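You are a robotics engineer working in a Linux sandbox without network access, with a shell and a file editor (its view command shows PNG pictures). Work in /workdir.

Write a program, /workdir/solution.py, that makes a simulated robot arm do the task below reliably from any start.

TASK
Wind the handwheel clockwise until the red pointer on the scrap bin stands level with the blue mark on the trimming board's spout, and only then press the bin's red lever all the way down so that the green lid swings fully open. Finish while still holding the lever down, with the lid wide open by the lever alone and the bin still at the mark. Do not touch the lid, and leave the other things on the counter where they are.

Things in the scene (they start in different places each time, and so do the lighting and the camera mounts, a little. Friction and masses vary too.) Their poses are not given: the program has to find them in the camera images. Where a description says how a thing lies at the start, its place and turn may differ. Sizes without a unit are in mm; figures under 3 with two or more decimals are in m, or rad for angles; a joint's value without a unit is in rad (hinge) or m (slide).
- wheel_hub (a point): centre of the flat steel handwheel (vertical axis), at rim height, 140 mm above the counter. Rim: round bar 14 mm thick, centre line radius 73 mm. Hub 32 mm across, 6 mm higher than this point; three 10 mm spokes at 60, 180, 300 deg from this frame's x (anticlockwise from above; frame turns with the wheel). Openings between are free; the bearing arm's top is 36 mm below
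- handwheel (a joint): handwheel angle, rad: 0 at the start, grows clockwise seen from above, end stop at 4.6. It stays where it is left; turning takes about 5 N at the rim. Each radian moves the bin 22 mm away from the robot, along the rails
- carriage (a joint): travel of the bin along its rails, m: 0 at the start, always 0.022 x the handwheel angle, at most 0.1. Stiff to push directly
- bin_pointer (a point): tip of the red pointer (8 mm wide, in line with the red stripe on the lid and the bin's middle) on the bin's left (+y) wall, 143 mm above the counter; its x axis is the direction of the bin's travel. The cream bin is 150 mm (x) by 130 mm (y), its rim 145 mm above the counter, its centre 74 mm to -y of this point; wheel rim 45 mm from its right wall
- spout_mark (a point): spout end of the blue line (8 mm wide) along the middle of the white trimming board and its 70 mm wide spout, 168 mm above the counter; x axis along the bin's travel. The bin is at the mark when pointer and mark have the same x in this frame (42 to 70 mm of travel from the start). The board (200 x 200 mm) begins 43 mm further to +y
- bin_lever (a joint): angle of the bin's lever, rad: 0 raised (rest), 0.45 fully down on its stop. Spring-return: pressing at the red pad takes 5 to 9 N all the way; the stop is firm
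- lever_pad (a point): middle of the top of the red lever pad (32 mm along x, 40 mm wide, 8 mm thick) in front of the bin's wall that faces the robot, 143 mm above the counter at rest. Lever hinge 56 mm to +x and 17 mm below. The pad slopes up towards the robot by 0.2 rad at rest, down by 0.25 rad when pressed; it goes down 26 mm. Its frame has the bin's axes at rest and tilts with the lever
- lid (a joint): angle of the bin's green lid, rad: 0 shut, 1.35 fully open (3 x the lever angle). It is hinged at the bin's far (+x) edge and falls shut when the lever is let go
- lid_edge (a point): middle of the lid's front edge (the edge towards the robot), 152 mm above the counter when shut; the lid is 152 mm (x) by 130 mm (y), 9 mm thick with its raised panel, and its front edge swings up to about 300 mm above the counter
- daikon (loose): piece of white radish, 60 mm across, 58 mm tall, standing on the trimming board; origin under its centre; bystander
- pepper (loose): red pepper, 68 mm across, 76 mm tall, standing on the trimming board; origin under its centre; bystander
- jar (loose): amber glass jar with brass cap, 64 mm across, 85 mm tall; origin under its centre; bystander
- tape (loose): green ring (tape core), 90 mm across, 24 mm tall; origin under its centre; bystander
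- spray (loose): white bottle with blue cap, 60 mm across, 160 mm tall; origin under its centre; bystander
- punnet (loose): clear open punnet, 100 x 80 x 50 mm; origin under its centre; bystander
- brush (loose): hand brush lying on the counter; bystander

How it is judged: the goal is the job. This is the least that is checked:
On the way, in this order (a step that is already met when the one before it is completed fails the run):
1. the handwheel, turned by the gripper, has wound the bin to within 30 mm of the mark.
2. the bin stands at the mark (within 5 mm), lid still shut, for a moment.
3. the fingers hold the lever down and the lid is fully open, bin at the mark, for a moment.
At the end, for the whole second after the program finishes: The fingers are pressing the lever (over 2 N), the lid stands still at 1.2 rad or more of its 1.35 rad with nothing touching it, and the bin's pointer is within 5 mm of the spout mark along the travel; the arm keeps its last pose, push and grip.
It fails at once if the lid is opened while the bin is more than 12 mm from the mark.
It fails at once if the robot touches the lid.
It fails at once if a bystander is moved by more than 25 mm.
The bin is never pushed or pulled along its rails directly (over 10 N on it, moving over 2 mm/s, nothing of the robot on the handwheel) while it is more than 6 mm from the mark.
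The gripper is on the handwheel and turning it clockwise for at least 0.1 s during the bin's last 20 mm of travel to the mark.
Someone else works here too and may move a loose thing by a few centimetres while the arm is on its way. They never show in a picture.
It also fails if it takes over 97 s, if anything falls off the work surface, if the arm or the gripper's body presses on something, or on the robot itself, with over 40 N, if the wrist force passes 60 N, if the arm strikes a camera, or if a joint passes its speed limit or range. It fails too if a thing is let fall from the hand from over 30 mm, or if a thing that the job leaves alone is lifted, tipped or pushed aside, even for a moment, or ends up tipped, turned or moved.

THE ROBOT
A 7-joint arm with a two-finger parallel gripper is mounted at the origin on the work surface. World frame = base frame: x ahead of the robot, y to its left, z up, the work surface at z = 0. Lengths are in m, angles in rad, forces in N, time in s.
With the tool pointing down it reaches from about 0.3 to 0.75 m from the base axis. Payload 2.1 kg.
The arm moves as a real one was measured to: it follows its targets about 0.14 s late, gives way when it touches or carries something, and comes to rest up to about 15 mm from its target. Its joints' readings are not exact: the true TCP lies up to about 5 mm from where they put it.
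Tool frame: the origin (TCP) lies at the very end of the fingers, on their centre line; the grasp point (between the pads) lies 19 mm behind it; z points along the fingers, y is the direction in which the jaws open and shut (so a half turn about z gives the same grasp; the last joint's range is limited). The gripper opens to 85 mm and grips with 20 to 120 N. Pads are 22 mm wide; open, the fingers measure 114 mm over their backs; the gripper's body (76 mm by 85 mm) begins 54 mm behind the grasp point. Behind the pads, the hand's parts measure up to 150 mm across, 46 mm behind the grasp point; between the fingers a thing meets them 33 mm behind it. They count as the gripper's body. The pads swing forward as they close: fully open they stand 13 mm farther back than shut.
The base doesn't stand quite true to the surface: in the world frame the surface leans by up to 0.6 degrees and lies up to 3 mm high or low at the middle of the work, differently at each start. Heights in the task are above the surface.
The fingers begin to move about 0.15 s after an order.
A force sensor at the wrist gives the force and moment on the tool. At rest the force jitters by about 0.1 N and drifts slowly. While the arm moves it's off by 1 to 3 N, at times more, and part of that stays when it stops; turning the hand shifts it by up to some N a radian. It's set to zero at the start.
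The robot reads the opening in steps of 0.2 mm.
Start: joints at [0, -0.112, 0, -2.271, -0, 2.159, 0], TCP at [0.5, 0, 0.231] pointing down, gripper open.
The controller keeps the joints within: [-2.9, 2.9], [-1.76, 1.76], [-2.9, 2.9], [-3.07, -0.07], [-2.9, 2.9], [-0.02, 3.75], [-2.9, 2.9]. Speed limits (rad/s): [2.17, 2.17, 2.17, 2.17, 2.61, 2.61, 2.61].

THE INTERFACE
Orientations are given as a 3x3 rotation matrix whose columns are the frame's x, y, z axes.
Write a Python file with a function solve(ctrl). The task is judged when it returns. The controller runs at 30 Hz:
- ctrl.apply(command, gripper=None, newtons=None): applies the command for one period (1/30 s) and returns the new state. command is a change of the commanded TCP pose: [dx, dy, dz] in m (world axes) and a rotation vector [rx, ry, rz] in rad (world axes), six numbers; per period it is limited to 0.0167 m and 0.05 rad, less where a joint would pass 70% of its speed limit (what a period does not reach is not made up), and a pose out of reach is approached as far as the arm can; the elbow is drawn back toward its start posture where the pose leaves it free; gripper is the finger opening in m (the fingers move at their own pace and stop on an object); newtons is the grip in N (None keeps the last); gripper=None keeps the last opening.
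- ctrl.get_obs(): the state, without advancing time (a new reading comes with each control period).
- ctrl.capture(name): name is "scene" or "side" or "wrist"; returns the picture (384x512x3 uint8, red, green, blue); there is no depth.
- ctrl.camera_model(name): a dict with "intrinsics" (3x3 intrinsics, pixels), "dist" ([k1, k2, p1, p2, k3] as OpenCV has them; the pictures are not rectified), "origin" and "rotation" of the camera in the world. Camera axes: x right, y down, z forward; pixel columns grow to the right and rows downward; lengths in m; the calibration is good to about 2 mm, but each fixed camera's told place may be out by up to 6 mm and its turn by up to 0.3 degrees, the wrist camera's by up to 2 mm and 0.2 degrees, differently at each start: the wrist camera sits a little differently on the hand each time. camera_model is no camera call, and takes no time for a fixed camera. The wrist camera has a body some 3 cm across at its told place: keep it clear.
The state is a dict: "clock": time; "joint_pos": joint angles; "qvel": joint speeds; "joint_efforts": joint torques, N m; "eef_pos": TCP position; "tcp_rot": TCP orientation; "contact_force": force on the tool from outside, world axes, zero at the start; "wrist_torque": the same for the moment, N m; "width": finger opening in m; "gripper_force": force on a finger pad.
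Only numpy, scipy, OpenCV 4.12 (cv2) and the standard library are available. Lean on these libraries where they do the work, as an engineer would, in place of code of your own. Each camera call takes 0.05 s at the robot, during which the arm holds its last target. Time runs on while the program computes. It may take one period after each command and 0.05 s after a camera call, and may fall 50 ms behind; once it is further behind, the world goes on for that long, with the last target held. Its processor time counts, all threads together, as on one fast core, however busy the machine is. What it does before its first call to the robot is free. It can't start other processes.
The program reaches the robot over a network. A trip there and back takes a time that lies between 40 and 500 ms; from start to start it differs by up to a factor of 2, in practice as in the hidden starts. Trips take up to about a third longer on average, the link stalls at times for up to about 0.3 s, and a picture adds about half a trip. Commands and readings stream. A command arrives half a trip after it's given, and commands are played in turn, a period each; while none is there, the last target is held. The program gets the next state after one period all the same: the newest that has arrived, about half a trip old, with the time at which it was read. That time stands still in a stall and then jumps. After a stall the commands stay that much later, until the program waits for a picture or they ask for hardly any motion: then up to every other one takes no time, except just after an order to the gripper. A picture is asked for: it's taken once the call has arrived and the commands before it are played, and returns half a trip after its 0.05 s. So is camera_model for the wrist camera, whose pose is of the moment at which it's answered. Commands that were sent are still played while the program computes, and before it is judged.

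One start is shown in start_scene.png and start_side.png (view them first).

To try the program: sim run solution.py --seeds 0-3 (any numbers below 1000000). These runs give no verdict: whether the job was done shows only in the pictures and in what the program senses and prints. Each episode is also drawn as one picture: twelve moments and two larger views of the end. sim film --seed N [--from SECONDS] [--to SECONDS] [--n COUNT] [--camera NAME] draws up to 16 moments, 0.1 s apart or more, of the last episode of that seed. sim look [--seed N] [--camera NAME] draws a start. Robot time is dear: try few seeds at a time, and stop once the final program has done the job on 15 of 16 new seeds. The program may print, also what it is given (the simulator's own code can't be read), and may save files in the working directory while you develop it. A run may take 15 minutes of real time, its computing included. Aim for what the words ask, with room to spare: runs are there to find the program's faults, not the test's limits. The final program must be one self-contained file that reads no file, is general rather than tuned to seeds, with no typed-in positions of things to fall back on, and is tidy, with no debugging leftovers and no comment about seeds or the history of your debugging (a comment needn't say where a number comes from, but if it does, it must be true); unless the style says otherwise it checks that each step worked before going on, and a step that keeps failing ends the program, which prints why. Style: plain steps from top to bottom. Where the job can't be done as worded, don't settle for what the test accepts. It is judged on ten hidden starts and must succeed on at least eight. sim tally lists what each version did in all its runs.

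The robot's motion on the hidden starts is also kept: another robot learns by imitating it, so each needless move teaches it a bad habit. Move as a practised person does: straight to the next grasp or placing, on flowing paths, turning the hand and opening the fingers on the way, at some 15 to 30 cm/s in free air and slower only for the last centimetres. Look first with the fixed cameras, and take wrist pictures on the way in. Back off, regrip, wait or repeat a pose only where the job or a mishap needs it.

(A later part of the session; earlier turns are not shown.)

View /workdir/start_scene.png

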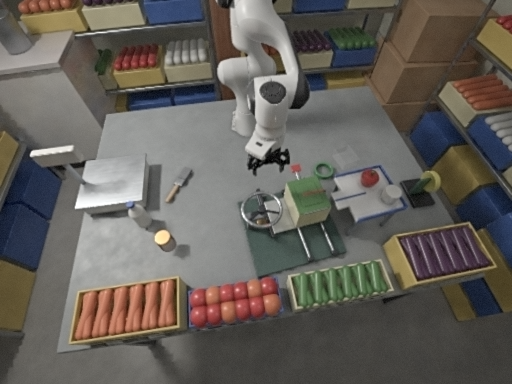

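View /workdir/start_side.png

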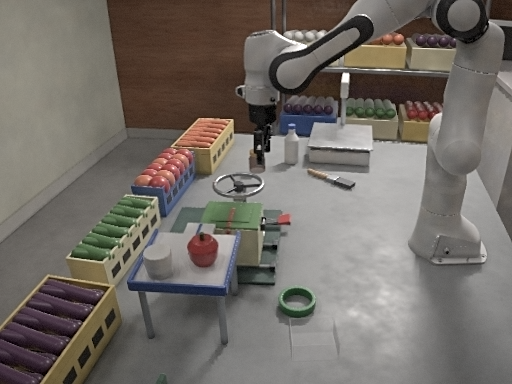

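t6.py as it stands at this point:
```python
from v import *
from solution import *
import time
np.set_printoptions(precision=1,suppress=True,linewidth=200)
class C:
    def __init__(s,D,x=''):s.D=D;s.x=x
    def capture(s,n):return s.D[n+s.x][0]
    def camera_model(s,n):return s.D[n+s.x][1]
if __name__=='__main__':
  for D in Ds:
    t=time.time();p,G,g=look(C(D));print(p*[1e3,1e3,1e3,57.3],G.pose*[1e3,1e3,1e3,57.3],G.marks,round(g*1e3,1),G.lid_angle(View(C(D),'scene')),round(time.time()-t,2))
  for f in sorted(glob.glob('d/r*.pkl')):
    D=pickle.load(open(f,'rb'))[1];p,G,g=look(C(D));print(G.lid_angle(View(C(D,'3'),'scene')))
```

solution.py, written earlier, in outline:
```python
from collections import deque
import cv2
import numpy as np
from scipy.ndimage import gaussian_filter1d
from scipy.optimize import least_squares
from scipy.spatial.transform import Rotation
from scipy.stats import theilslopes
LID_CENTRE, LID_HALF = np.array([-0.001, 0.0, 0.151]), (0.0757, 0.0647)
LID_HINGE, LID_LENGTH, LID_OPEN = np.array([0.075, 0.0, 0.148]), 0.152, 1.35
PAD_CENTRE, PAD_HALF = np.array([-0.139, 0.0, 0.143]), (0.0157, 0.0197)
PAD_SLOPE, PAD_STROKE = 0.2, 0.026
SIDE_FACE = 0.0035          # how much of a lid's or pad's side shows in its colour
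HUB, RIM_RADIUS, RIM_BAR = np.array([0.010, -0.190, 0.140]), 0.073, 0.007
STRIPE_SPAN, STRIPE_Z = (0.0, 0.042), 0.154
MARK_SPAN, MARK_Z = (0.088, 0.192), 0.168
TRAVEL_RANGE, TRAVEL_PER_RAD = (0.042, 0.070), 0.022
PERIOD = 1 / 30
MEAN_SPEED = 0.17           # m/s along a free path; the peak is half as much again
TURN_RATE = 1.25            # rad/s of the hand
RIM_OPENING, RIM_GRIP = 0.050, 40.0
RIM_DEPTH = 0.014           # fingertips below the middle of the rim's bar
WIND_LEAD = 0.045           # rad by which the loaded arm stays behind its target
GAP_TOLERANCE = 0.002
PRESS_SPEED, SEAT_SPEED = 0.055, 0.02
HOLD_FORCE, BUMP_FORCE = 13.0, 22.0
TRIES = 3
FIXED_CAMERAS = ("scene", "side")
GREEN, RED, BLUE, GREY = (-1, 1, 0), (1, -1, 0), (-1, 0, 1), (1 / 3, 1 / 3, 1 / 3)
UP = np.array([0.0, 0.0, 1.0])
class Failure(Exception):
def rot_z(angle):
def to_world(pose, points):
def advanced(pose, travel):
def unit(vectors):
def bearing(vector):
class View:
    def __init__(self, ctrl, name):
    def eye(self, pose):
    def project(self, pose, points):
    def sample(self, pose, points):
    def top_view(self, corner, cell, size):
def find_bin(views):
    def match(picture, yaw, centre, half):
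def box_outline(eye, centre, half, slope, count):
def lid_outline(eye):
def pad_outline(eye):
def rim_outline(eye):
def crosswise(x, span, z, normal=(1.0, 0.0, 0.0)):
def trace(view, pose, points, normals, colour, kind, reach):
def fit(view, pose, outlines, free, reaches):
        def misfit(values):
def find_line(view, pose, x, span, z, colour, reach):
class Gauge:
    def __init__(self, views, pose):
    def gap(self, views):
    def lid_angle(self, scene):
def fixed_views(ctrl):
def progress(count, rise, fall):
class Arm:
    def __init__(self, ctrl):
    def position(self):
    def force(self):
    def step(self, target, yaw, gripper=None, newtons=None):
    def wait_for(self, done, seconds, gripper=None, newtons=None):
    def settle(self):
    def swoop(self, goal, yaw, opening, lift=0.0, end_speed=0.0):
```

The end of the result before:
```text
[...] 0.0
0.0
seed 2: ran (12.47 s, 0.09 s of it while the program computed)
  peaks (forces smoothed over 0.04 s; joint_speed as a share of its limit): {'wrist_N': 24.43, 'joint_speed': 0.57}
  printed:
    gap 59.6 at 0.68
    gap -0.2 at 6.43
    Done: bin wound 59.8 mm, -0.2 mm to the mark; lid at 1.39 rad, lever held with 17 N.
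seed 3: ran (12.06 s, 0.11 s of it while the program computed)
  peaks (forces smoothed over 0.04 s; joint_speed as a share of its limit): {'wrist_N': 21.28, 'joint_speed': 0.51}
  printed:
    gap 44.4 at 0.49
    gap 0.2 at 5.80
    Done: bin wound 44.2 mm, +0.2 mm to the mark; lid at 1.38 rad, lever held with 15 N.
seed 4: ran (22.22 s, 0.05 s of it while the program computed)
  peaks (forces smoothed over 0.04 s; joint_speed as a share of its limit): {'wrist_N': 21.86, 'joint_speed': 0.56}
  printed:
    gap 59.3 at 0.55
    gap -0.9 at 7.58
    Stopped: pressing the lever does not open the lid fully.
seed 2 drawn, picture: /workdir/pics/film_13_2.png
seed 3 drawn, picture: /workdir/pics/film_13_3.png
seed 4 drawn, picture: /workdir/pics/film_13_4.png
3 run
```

```bash
cd /workdir; cat > t7.py <<'E'
from t6 import *
T=[]
for f in sorted(glob.glob('d/r*.pkl')):
    D=pickle.load(open(f,'rb'))[1];p,G,g=look(C(D));R=[]
    for n in('scene','side'):
        v=View(C(D,'3'),n);s=7
        im=cv2.resize(v.picture.astype('u1'),None,fx=s,fy=s,interpolation=cv2.INTER_CUBIC)
        for a in (1.35,1.1):
          x,_,z=LID_HINGE+LID_LENGTH*np.array([-np.cos(a),0,np.sin(a)]);x+=G.marks[n] or G.marks['scene']
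          for u in v.project(G.pose,crosswise(x,(-.065,.065),z)[0]): cv2.circle(im,tuple(np.int32((u+.5)*s)),2,(0,0,255),-1)
        c=v.project(G.pose,[[.06,0,.2]])[0]*s
        R.append(cv2.getRectSubPix(im,(700,700),tuple(map(float,c))))
    T.append(np.hstack(R))
cv2.imwrite('pics/o.png',np.vstack(T)[...,::-1])
E
python3 t7.py
```

View /workdir/pics/o.png

View /workdir/pics/film_13_4.png

```bash
cd /workdir; cat > l2.py <<'E'
import pickle,glob,sys,numpy as np
from solution import *
np.set_printoptions(precision=1,suppress=True,linewidth=200,floatmode='fixed')
f=sorted(glob.glob('d/s*.pkl'))[int(sys.argv[1])]
L,P,p,g=pickle.load(open(f,'rb'));print(p,g)
for c,gr,o in L[::int(sys.argv[2])]:
    q=(o['eef_pos']-p[:3])@rot_z(p[3])
    print('%.2f'%o['clock'],q*1e3,'r %.1f padx %.1f'%(np.hypot(*(q-HUB)[:2])*1e3,(q[0]-g+.139)*1e3),'v %.0f'%(np.linalg.norm(c[:3])*3e4),'yaw %.2f'%(bearing(o['tcp_rot'][:,0])-p[3]),'F',o['contact_force']@rot_z(p[3]),'%.1f %.0f'%(o['width']*1e3,o['gripper_force']))
E
python3 l2.py 0 3; python3 l2.py 1 3 | tail -60
```

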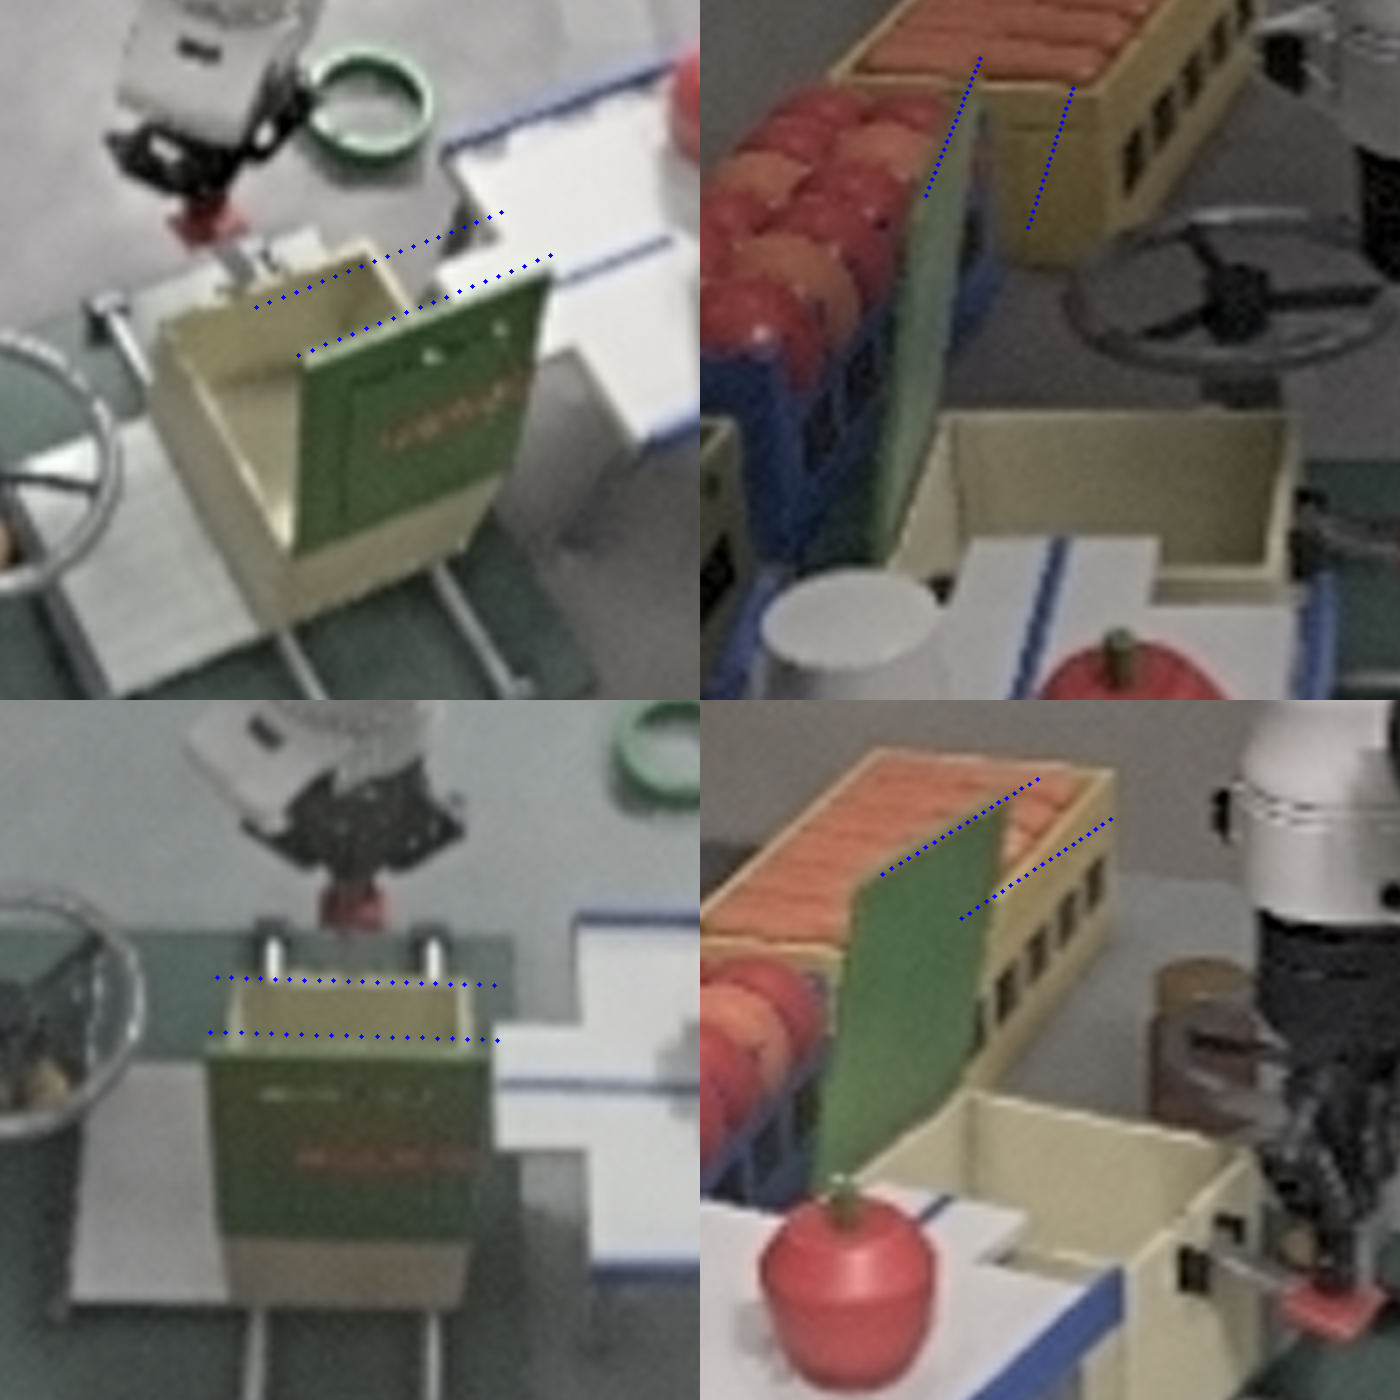

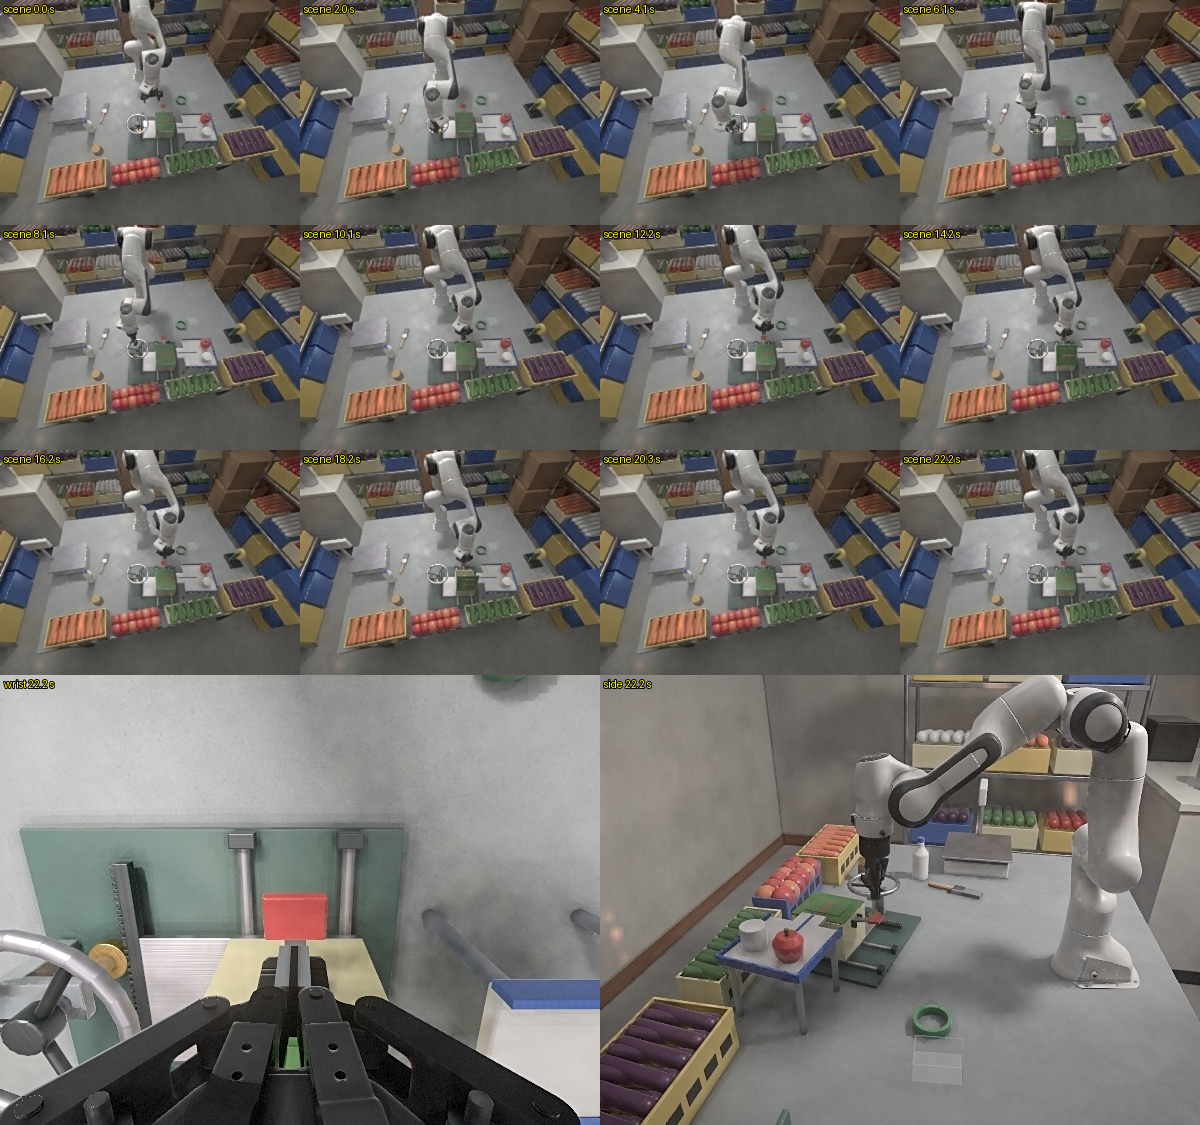

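```text
[ 0.6  0.1 -0.0  0.0] 0.04440225585845543
0.59 [ -67.6 -126.0  235.8] r 100.5 padx 27.0 v 7 yaw -0.02 F [-0.0  0.0 -0.0] 85.4 0
0.68 [ -67.6 -126.0  235.8] r 100.5 padx 27.0 v 43 yaw -0.02 F [ 0.0 -0.0  0.0] 85.4 0
0.79 [ -67.6 -126.0  235.8] r 100.5 padx 27.0 v 76 yaw -0.01 F [-0.2  0.1 -0.5] 84.0 0
0.88 [ -67.6 -126.1  235.5] r 100.5 padx 27.0 v 104 yaw 0.03 F [-0.2  0.6 -0.4] 72.0 0
0.98 [ -65.6 -127.5  235.4] r 98.1 padx 29.0 v 128 yaw 0.10 F [-0.4  0.5 -0.6] 57.8 0
1.09 [ -58.9 -131.0  236.0] r 90.7 padx 35.7 v 150 yaw 0.22 F [-0.1 -0.0 -1.0] 49.9 0
1.18 [ -49.7 -135.2  236.6] r 81.0 padx 44.9 v 162 yaw 0.32 F [-0.4 -0.5 -0.6] 49.9 0
1.28 [ -36.7 -140.4  236.6] r 68.1 padx 57.9 v 177 yaw 0.45 F [-0.2 -0.0 -0.3] 49.9 0
1.38 [ -22.0 -145.7  235.5] r 54.6 padx 72.6 v 185 yaw 0.57 F [-1.0 -0.1  0.9] 49.9 0
1.48 [  -6.5 -151.5  233.1] r 41.9 padx 88.1 v 184 yaw 0.69 F [ 0.2  0.0 -0.7] 49.9 0
1.57 [   8.3 -157.7  229.6] r 32.4 padx 102.9 v 183 yaw 0.80 F [-0.9 -0.4  0.6] 49.9 0
1.69 [  27.0 -166.6  222.5] r 28.9 padx 121.6 v 172 yaw 0.95 F [1.2 0.7 1.5] 49.9 0
1.78 [  40.3 -173.3  214.0] r 34.6 padx 134.9 v 159 yaw 1.06 F [ 0.2 -0.3  0.1] 49.9 0
1.88 [  51.9 -178.8  201.9] r 43.4 padx 146.5 v 145 yaw 1.18 F [-0.3 -1.1 -1.4] 49.9 0
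1.99 [  62.0 -182.3  186.5] r 52.5 padx 156.6 v 134 yaw 1.31 F [-0.1  0.4  0.1] 49.9 0
2.09 [  69.1 -183.9  171.5] r 59.4 padx 163.7 v 110 yaw 1.41 F [-0.5 -0.4  0.1] 49.9 0
2.19 [  74.2 -184.9  157.5] r 64.4 padx 168.8 v 88 yaw 1.49 F [-0.5  0.2 -1.3] 49.9 0
2.28 [  77.3 -185.7  146.5] r 67.5 padx 171.9 v 51 yaw 1.53 F [ 0.3 -0.0 -0.5] 49.9 0
2.38 [  79.7 -186.4  137.1] r 69.8 padx 174.3 v 22 yaw 1.54 F [-0.8  0.2 -0.1] 49.9 0
2.48 [  81.3 -186.7  130.7] r 71.4 padx 175.9 v 0 yaw 1.55 F [-0.6 -0.4 -0.9] 49.9 0
2.58 [  82.4 -186.8  127.4] r 72.4 padx 177.0 v 0 yaw 1.55 F [-0.5 -0.2 -1.0] 49.9 0
2.68 [  83.1 -186.9  126.9] r 73.2 padx 177.7 v 0 yaw 1.55 F [-0.7 -0.1 -0.8] 45.2 0
2.78 [  83.9 -187.0  127.7] r 74.0 padx 178.5 v 0 yaw 1.55 F [-0.6 -0.3 -0.3] 30.5 0
2.88 [  80.9 -186.9  127.8] r 71.0 padx 175.5 v 0 yaw 1.56 F [-11.2  -0.4   8.6] 15.5 5
2.98 [  80.6 -187.2  128.1] r 70.6 padx 175.2 v 10 yaw 1.56 F [-4.3 -0.4  1.4] 13.4 42
3.08 [  80.6 -187.2  128.1] r 70.6 padx 175.2 v 31 yaw 1.57 F [-4.3 -0.7  1.5] 13.4 41
3.19 [  80.6 -187.3  128.1] r 70.6 padx 175.2 v 52 yaw 1.56 F [-3.8  1.3  1.5] 13.4 41
3.29 [  80.5 -188.9  128.1] r 70.5 padx 175.1 v 73 yaw 1.54 F [-1.4  1.4 -0.9] 13.4 41
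3.38 [  80.5 -192.7  128.1] r 70.5 padx 175.1 v 89 yaw 1.49 F [-1.4  1.8 -0.7] 13.4 41
3.49 [  79.9 -199.6  128.1] r 70.6 padx 174.5 v 90 yaw 1.40 F [-0.9  2.2 -0.3] 13.4 41
3.59 [  78.6 -207.6  128.1] r 70.8 padx 173.2 v 90 yaw 1.29 F [-5.3  3.7  2.9] 13.4 41
3.69 [  76.1 -215.6  128.0] r 70.9 padx 170.7 v 91 yaw 1.17 F [-6.5  4.5  5.4] 13.4 41
3.79 [  72.7 -223.3  128.0] r 71.0 padx 167.3 v 92 yaw 1.05 F [-6.7  5.1  5.3] 13.4 42
3.89 [  68.2 -230.6  128.0] r 71.0 padx 162.8 v 93 yaw 0.93 F [-5.4  4.0  4.0] 13.4 43
3.99 [  62.9 -237.5  128.0] r 71.1 padx 157.5 v 93 yaw 0.81 F [-4.6  3.2  4.6] 13.4 44
4.09 [  57.0 -243.6  127.9] r 71.3 padx 151.6 v 94 yaw 0.68 F [-4.7  3.6  4.6] 13.4 45
4.18 [  50.9 -248.6  127.9] r 71.5 padx 145.5 v 94 yaw 0.57 F [-3.6  3.5  3.0] 13.4 46
4.29 [  43.0 -253.6  127.8] r 71.7 padx 137.6 v 95 yaw 0.44 F [-2.9  2.8  4.2] 13.4 47
4.39 [  35.2 -257.4  127.7] r 71.9 padx 129.8 v 95 yaw 0.32 F [-3.9  2.4  3.6] 13.4 47
4.49 [  26.9 -260.2  127.7] r 72.2 padx 121.5 v 88 yaw 0.19 F [-3.4  2.9  3.4] 13.4 48
4.58 [  19.1 -261.8  127.6] r 72.4 padx 113.7 v 76 yaw 0.08 F [-3.0  2.0  3.6] 13.4 49
4.68 [  10.7 -262.6  127.5] r 72.6 padx 105.3 v 64 yaw -0.03 F [-2.8  1.0  2.9] 13.4 49
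4.79 [   2.4 -262.4  127.4] r 72.8 padx 97.0 v 51 yaw -0.15 F [-2.7  0.4  1.8] 13.4 48
4.88 [  -3.6 -261.7  127.3] r 72.9 padx 91.0 v 39 yaw -0.23 F [-2.8  1.0  1.8] 13.4 48
4.98 [  -9.1 -260.5  127.3] r 73.0 padx 85.5 v 27 yaw -0.31 F [-2.9 -0.1  1.6] 13.4 47
5.08 [ -13.4 -259.3  127.2] r 73.1 padx 81.2 v 15 yaw -0.37 F [-2.0 -0.8  1.8] 13.4 47
5.18 [ -16.6 -258.2  127.2] r 73.2 padx 78.0 v 2 yaw -0.41 F [-2.4 -0.3  1.5] 13.4 46
5.29 [ -18.7 -257.4  127.2] r 73.2 padx 75.9 v 0 yaw -0.44 F [-1.8 -0.1  1.1] 13.4 45
5.39 [ -19.6 -257.0  127.2] r 73.2 padx 75.0 v 0 yaw -0.45 F [-2.2 -0.7  1.7] 13.4 45
5.48 [ -19.9 -256.8  127.2] r 73.2 padx 74.7 v 0 yaw -0.46 F [-2.4 -1.3  1.9] 13.4 45
5.88 [ -20.2 -256.7  127.2] r 73.2 padx 74.4 v 0 yaw -0.46 F [-2.5 -1.5  1.9] 13.4 45
5.99 [ -20.2 -256.7  127.2] r 73.2 padx 74.4 v 0 yaw -0.46 F [-2.6 -1.7  1.9] 13.4 46
6.10 [ -20.2 -255.5  126.7] r 72.2 padx 74.4 v 8 yaw -0.47 F [ 0.1 -0.6 -0.1] 25.4 0
6.19 [ -20.0 -253.6  126.4] r 70.3 padx 74.6 v 61 yaw -0.48 F [ 0.2 -0.2  0.1] 39.1 0
6.30 [ -19.7 -252.2  126.2] r 68.9 padx 74.9 v 102 yaw -0.48 F [ 0.1 -0.3 -0.2] 49.9 0
6.39 [ -19.3 -252.2  127.4] r 68.7 padx 75.3 v 135 yaw -0.48 F [ 0.2 -0.0 -1.2] 49.9 0
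6.50 [ -18.9 -251.6  133.0] r 68.0 padx 75.7 v 160 yaw -0.48 F [-0.1 -0.7 -0.8] 49.9 0
6.59 [ -19.6 -248.3  141.8] r 65.4 padx 75.0 v 184 yaw -0.48 F [ 0.3 -0.8 -0.0] 49.9 0
6.70 [ -21.0 -239.4  155.5] r 58.3 padx 73.6 v 204 yaw -0.47 F [ 0.2 -0.1 -0.5] 49.9 0
6.80 [ -23.9 -226.6  167.8] r 49.9 padx 70.7 v 226 yaw -0.45 F [ 0.8 -0.9 -0.5] 49.9 0
6.89 [ -28.5 -211.7  177.3] r 44.2 padx 66.1 v 235 yaw -0.42 F [ 0.6 -1.2 -1.2] 40.5 0
6.99 [ -35.0 -192.3  185.1] r 45.0 padx 59.6 v 243 yaw -0.39 F [ 1.5 -0.8 -0.8] 25.4 0
7.09 [ -42.3 -169.9  190.5] r 56.0 padx 52.3 v 242 yaw -0.35 F [ 1.4 -0.3  0.3] 10.4 0
7.19 [ -50.2 -145.8  193.9] r 74.7 padx 44.4 v 230 yaw -0.30 F [ 0.0 -0.8 -0.2] 0.2 0
7.29 [ -58.6 -121.5  195.4] r 97.0 padx 36.0 v 220 yaw -0.26 F [-0.3 -0.5 -0.3] 0.0 0
7.32 [ -60.8 -115.6  195.6] r 102.8 padx 33.8 v 211 yaw -0.25 F [-0.4 -0.4  0.1] 0.0 0
7.50 [-76.1 -78.5 194.6] r 140.9 padx 18.5 v 185 yaw -0.18 F [0.7 0.8 0.0] 0.0 0
7.59 [-81.2 -67.2 193.3] r 153.0 padx 13.4 v 172 yaw -0.16 F [-0.2 -0.5  0.0] 0.0 0
7.69 [-85.9 -53.4 190.2] r 166.9 padx 8.7 v 133 yaw -0.13 F [-0.4 -1.2 -0.2] 0.0 0
7.79 [-90.7 -37.0 185.3] r 183.2 padx 3.9 v 100 yaw -0.09 F [-0.6 -1.2  0.2] 0.0 0
7.89 [-96.0 -21.2 179.8] r 199.3 padx -1.4 v 63 yaw -0.06 F [-0.4  0.0  1.1] 0.0 0
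8.00 [-101.0   -8.8  173.3] r 212.5 padx -6.4 v 55 yaw -0.03 F [-0.9  0.8  0.1] 0.0 0
8.09 [-103.5   -3.7  167.1] r 218.1 padx -8.9 v 55 yaw -0.02 F [-0.2  0.8  0.1] 0.0 0
8.20 [-104.2   -2.6  159.7] r 219.5 padx -9.6 v 55 yaw -0.02 F [-0.6 -0.6 -0.5] 0.0 0
8.30 [-103.9   -2.7  153.4] r 219.2 padx -9.4 v 55 yaw -0.02 F [-0.5  0.2  0.5] 0.0 0
8.39 [-103.5   -2.9  148.1] r 218.8 padx -8.9 v 55 yaw -0.02 F [-0.4 -0.8  0.4] 0.0 0
8.49 [-103.6   -3.1  143.8] r 218.7 padx -9.0 v 55 yaw -0.02 F [-1.7  0.0  2.9] -0.0 1
8.59 [-104.1   -3.1  141.7] r 219.0 padx -9.5 v 55 yaw -0.01 F [-2.7 -0.0  5.6] -0.0 3
8.70 [-104.7   -3.1  139.0] r 219.2 padx -10.1 v 55 yaw -0.01 F [-3.2  0.0  6.2] -0.0 3
8.79 [-105.2   -3.1  135.4] r 219.6 padx -10.6 v 55 yaw -0.01 F [-3.5  0.1  6.4] -0.0 3
8.90 [-105.8   -3.1  130.2] r 219.8 padx -11.2 v 40 yaw -0.01 F [-4.0 -0.5  7.3] -0.0 4
9.00 [-105.9   -3.1  125.4] r 219.9 padx -11.3 v 25 yaw -0.01 F [-3.5 -0.5  7.4] -0.0 4
9.10 [-105.7   -3.1  120.5] r 219.8 padx -11.1 v 20 yaw -0.01 F [-3.0  0.1  7.0] -0.0 4
9.19 [-105.1   -3.1  116.5] r 219.5 padx -10.5 v 20 yaw -0.01 F [-9.4 -0.9 24.3] -0.0 14
9.30 [-105.2   -3.1  116.9] r 219.5 padx -10.6 v 0 yaw -0.01 F [-7.3 -0.8 15.2] -0.0 8
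9.39 [-105.2   -3.1  116.9] r 219.5 padx -10.6 v 0 yaw -0.01 F [-7.2 -0.9 15.1] -0.0 8
9.72 [-105.2   -3.1  116.9] r 219.5 padx -10.6 v 0 yaw -0.01 F [-7.2 -0.9 15.5] -0.0 8
9.82 [-105.2   -3.1  116.9] r 219.5 padx -10.6 v 0 yaw -0.01 F [-7.3 -0.8 15.4] -0.0 8
9.92 [-105.2   -3.1  116.9] r 219.5 padx -10.6 v 0 yaw -0.01 F [-7.2 -0.9 15.4] -0.0 8
10.02 [-105.2   -3.1  116.9] r 219.5 padx -10.6 v 0 yaw -0.01 F [-7.1 -0.7 15.4] -0.0 8
10.11 [-105.2   -3.1  116.9] r 219.5 padx -10.6 v 0 yaw -0.01 F [-7.2 -0.8 15.3] -0.0 8
10.22 [-105.2   -3.1  116.9] r 219.5 padx -10.6 v 0 yaw -0.01 F [-7.1 -0.7 15.6] -0.0 8
10.32 [-105.2   -3.1  116.9] r 219.5 padx -10.6 v 0 yaw -0.01 F [-7.3 -0.8 15.4] -0.0 8
10.42 [-105.2   -3.1  116.9] r 219.5 padx -10.6 v 0 yaw -0.01 F [-7.4 -1.0 15.6] -0.0 8
10.52 [-105.2   -3.1  116.9] r 219.5 padx -10.6 v 0 yaw -0.01 F [-7.3 -1.0 15.5] -0.0 8
10.62 [-105.2   -3.1  116.9] r 219.5 padx -10.6 v 0 yaw -0.01 F [-7.5 -1.0 15.5] -0.0 9
4.50 [  29.9 -260.5  124.3] r 73.3 padx 109.3 v 95 yaw 0.22 F [-5.9  2.1  5.1] 13.7 51
4.60 [  21.3 -262.7  124.3] r 73.6 padx 100.7 v 95 yaw 0.10 F [-4.2  0.7  4.1] 13.7 52
4.70 [  12.4 -263.9  124.3] r 73.9 padx 91.8 v 95 yaw -0.03 F [-4.5 -0.4  4.7] 13.7 52
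4.80 [   3.3 -263.9  124.3] r 74.2 padx 82.7 v 95 yaw -0.15 F [-4.4  0.1  3.4] 13.7 53
4.90 [  -5.9 -262.7  124.3] r 74.4 padx 73.6 v 95 yaw -0.28 F [-5.0 -1.6  3.7] 13.7 53
5.00 [ -14.9 -260.3  124.3] r 74.6 padx 64.6 v 91 yaw -0.41 F [-5.6 -2.0  1.9] 13.7 52
5.10 [ -23.6 -256.9  124.3] r 74.8 padx 55.9 v 79 yaw -0.54 F [-4.1 -2.2  2.5] 13.7 51
5.19 [ -31.0 -252.8  124.3] r 75.0 padx 48.4 v 67 yaw -0.65 F [-4.5 -1.6  2.5] 13.7 50
5.30 [ -38.6 -247.3  124.3] r 75.2 padx 40.8 v 54 yaw -0.77 F [-4.9 -1.2  2.3] 13.7 47
5.38 [ -43.4 -243.0  124.4] r 75.2 padx 36.1 v 42 yaw -0.86 F [-4.7 -1.0  2.3] 13.7 46
5.50 [ -48.5 -237.4  124.4] r 75.3 padx 30.9 v 30 yaw -0.96 F [-5.3 -1.9  2.8] 13.7 44
5.59 [ -51.5 -233.5  124.4] r 75.3 padx 28.0 v 18 yaw -1.03 F [-5.0 -0.9  3.2] 13.7 43
5.70 [ -54.0 -229.8  124.4] r 75.3 padx 25.5 v 6 yaw -1.08 F [-3.8 -1.9  3.2] 13.7 42
5.80 [ -55.5 -227.3  124.4] r 75.3 padx 24.0 v 0 yaw -1.12 F [-3.9 -2.2  3.0] 13.7 40
5.89 [ -56.3 -225.8  124.5] r 75.3 padx 23.2 v 0 yaw -1.14 F [-3.9 -2.9  3.2] 13.7 39
6.00 [ -56.7 -225.1  124.5] r 75.3 padx 22.8 v 0 yaw -1.15 F [-4.4 -2.8  3.1] 13.7 39
6.46 [ -56.8 -224.7  124.5] r 75.3 padx 22.6 v 0 yaw -1.16 F [-4.4 -2.7  3.3] 13.7 39
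6.57 [ -56.8 -224.7  124.5] r 75.3 padx 22.6 v 0 yaw -1.16 F [-4.5 -2.6  3.3] 13.7 39
6.67 [ -56.8 -224.7  124.5] r 75.3 padx 22.6 v 0 yaw -1.16 F [-4.4 -2.8  3.3] 13.7 39
6.76 [ -56.2 -223.7  124.3] r 74.3 padx 23.2 v 9 yaw -1.16 F [-0.1 -0.5  0.1] 25.8 0
6.87 [ -55.2 -221.1  124.5] r 72.2 padx 24.2 v 67 yaw -1.17 F [-0.2 -0.2  0.5] 41.9 0
6.96 [ -54.9 -219.7  124.5] r 71.4 padx 24.5 v 111 yaw -1.17 F [-0.4 -0.0  0.0] 49.9 0
7.07 [ -54.6 -219.1  125.0] r 70.9 padx 24.8 v 148 yaw -1.17 F [-0.6 -0.5 -0.5] 49.9 0
7.17 [ -54.3 -218.2  128.6] r 70.2 padx 25.2 v 175 yaw -1.17 F [ 0.1 -0.7 -0.7] 49.9 0
7.25 [ -55.2 -215.2  135.1] r 69.9 padx 24.2 v 197 yaw -1.16 F [-0.7 -1.6 -0.5] 49.9 0
7.36 [ -56.6 -206.9  148.2] r 68.7 padx 22.8 v 213 yaw -1.14 F [-0.7 -0.9  0.1] 49.9 0
7.47 [ -58.3 -193.1  163.1] r 68.4 padx 21.1 v 230 yaw -1.08 F [ 0.3 -1.5  0.2] 48.5 0
7.57 [ -60.4 -176.1  175.3] r 71.7 padx 19.1 v 234 yaw -0.99 F [ 0.3 -1.0  1.1] 34.3 0
7.67 [ -62.7 -155.7  184.8] r 80.4 padx 16.7 v 233 yaw -0.88 F [ 0.6 -0.7  0.8] 19.1 0
7.77 [ -65.3 -133.0  191.0] r 94.5 padx 14.1 v 226 yaw -0.77 F [-1.7 -0.5  0.0] 4.2 0
7.87 [ -68.2 -109.4  193.8] r 112.3 padx 11.2 v 212 yaw -0.65 F [-1.7 -1.0  0.6] 0.0 0
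7.97 [-71.6 -86.3 194.0] r 132.0 padx 7.8 v 195 yaw -0.54 F [-0.1 -1.1  0.7] 0.0 0
8.07 [-75.8 -64.8 194.0] r 151.8 padx 3.6 v 167 yaw -0.42 F [-1.2  0.2  1.2] 0.0 0
8.17 [-80.6 -45.8 192.9] r 170.3 padx -1.1 v 141 yaw -0.30 F [ 0.2 -0.9  0.6] 0.0 0
8.26 [-83.4 -30.8 189.7] r 184.6 padx -3.9 v 100 yaw -0.20 F [-0.3  0.6  0.1] 0.0 0
8.37 [-84.4 -17.2 181.8] r 196.9 padx -5.0 v 55 yaw -0.10 F [-0.6  0.5  0.7] 0.0 0
8.47 [-83.8 -10.2 171.4] r 202.8 padx -4.4 v 55 yaw -0.05 F [1.0 0.0 0.2] 0.0 0
8.57 [-82.6  -8.2 160.9] r 204.1 padx -3.2 v 55 yaw -0.03 F [ 0.5 -0.3 -0.7] 0.0 0
8.66 [-81.7  -7.7 153.1] r 204.1 padx -2.2 v 55 yaw -0.02 F [ 0.5  0.1 -0.6] 0.0 0
8.77 [-81.0  -7.3 146.4] r 204.1 padx -1.5 v 55 yaw -0.02 F [-4.8 -1.3 12.4] 0.0 7
8.87 [-81.4  -7.3 144.6] r 204.3 padx -2.0 v 55 yaw -0.02 F [-2.7 -0.4  6.2] 0.0 3
8.97 [-81.6  -7.3 143.8] r 204.4 padx -2.2 v 55 yaw -0.02 F [-3.0 -0.4  7.0] 0.0 3
9.07 [-82.1  -7.3 141.9] r 204.6 padx -2.7 v 55 yaw -0.02 F [-3.2 -0.8  7.9] 0.0 4
9.17 [-82.8  -7.3 138.2] r 204.9 padx -3.4 v 55 yaw -0.02 F [-3.4 -1.1  7.7] 0.0 4
9.27 [-83.5  -7.3 133.1] r 205.3 padx -4.1 v 50 yaw -0.02 F [-4.5 -1.0  9.4] 0.0 5
9.36 [-83.8  -7.3 128.8] r 205.4 padx -4.3 v 35 yaw -0.02 F [-4.3 -0.7 10.0] 0.0 5
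9.47 [-83.7  -7.2 123.6] r 205.4 padx -4.2 v 20 yaw -0.02 F [-3.7 -0.7  9.0] 0.0 5
9.57 [-83.2  -7.1 120.4] r 205.2 padx -3.7 v 0 yaw -0.02 F [-12.6  -3.4  27.3] 0.0 15
9.62 [-83.3  -7.1 120.9] r 205.3 padx -3.9 v 0 yaw -0.02 F [-8.3 -2.7 15.6] 0.0 8
9.77 [-83.4  -7.2 120.8] r 205.3 padx -3.9 v 0 yaw -0.02 F [-7.4 -1.7 17.0] 0.0 9
10.13 [-83.4  -7.2 120.8] r 205.3 padx -3.9 v 0 yaw -0.02 F [-7.4 -1.9 17.0] 0.0 9
10.24 [-83.4  -7.2 120.8] r 205.3 padx -3.9 v 0 yaw -0.02 F [-7.4 -1.8 17.1] 0.0 9
10.34 [-83.4  -7.2 120.8] r 205.3 padx -3.9 v 0 yaw -0.02 F [-7.5 -2.0 17.2] 0.0 9
10.44 [-83.4  -7.2 120.8] r 205.3 padx -3.9 v 0 yaw -0.02 F [-7.2 -1.8 17.1] 0.0 9
10.54 [-83.4  -7.2 120.8] r 205.3 padx -3.9 v 0 yaw -0.02 F [-7.4 -1.9 17.0] 0.0 9
10.64 [-83.4  -7.2 120.8] r 205.3 padx -3.9 v 0 yaw -0.02 F [-7.4 -1.9 17.2] 0.0 9
10.74 [-83.4  -7.2 120.8] r 205.3 padx -3.9 v 0 yaw -0.02 F [-7.6 -1.8 17.0] 0.0 9
10.84 [-83.4  -7.2 120.8] r 205.3 padx -3.9 v 0 yaw -0.02 F [-7.4 -1.9 17.0] 0.0 9
10.94 [-83.4  -7.2 120.8] r 205.3 padx -3.9 v 0 yaw -0.02 F [-7.5 -1.9 17.1] 0.0 9
11.04 [-83.4  -7.2 120.8] r 205.3 padx -3.9 v 0 yaw -0.02 F [-7.4 -1.7 17.2] 0.0 9
```

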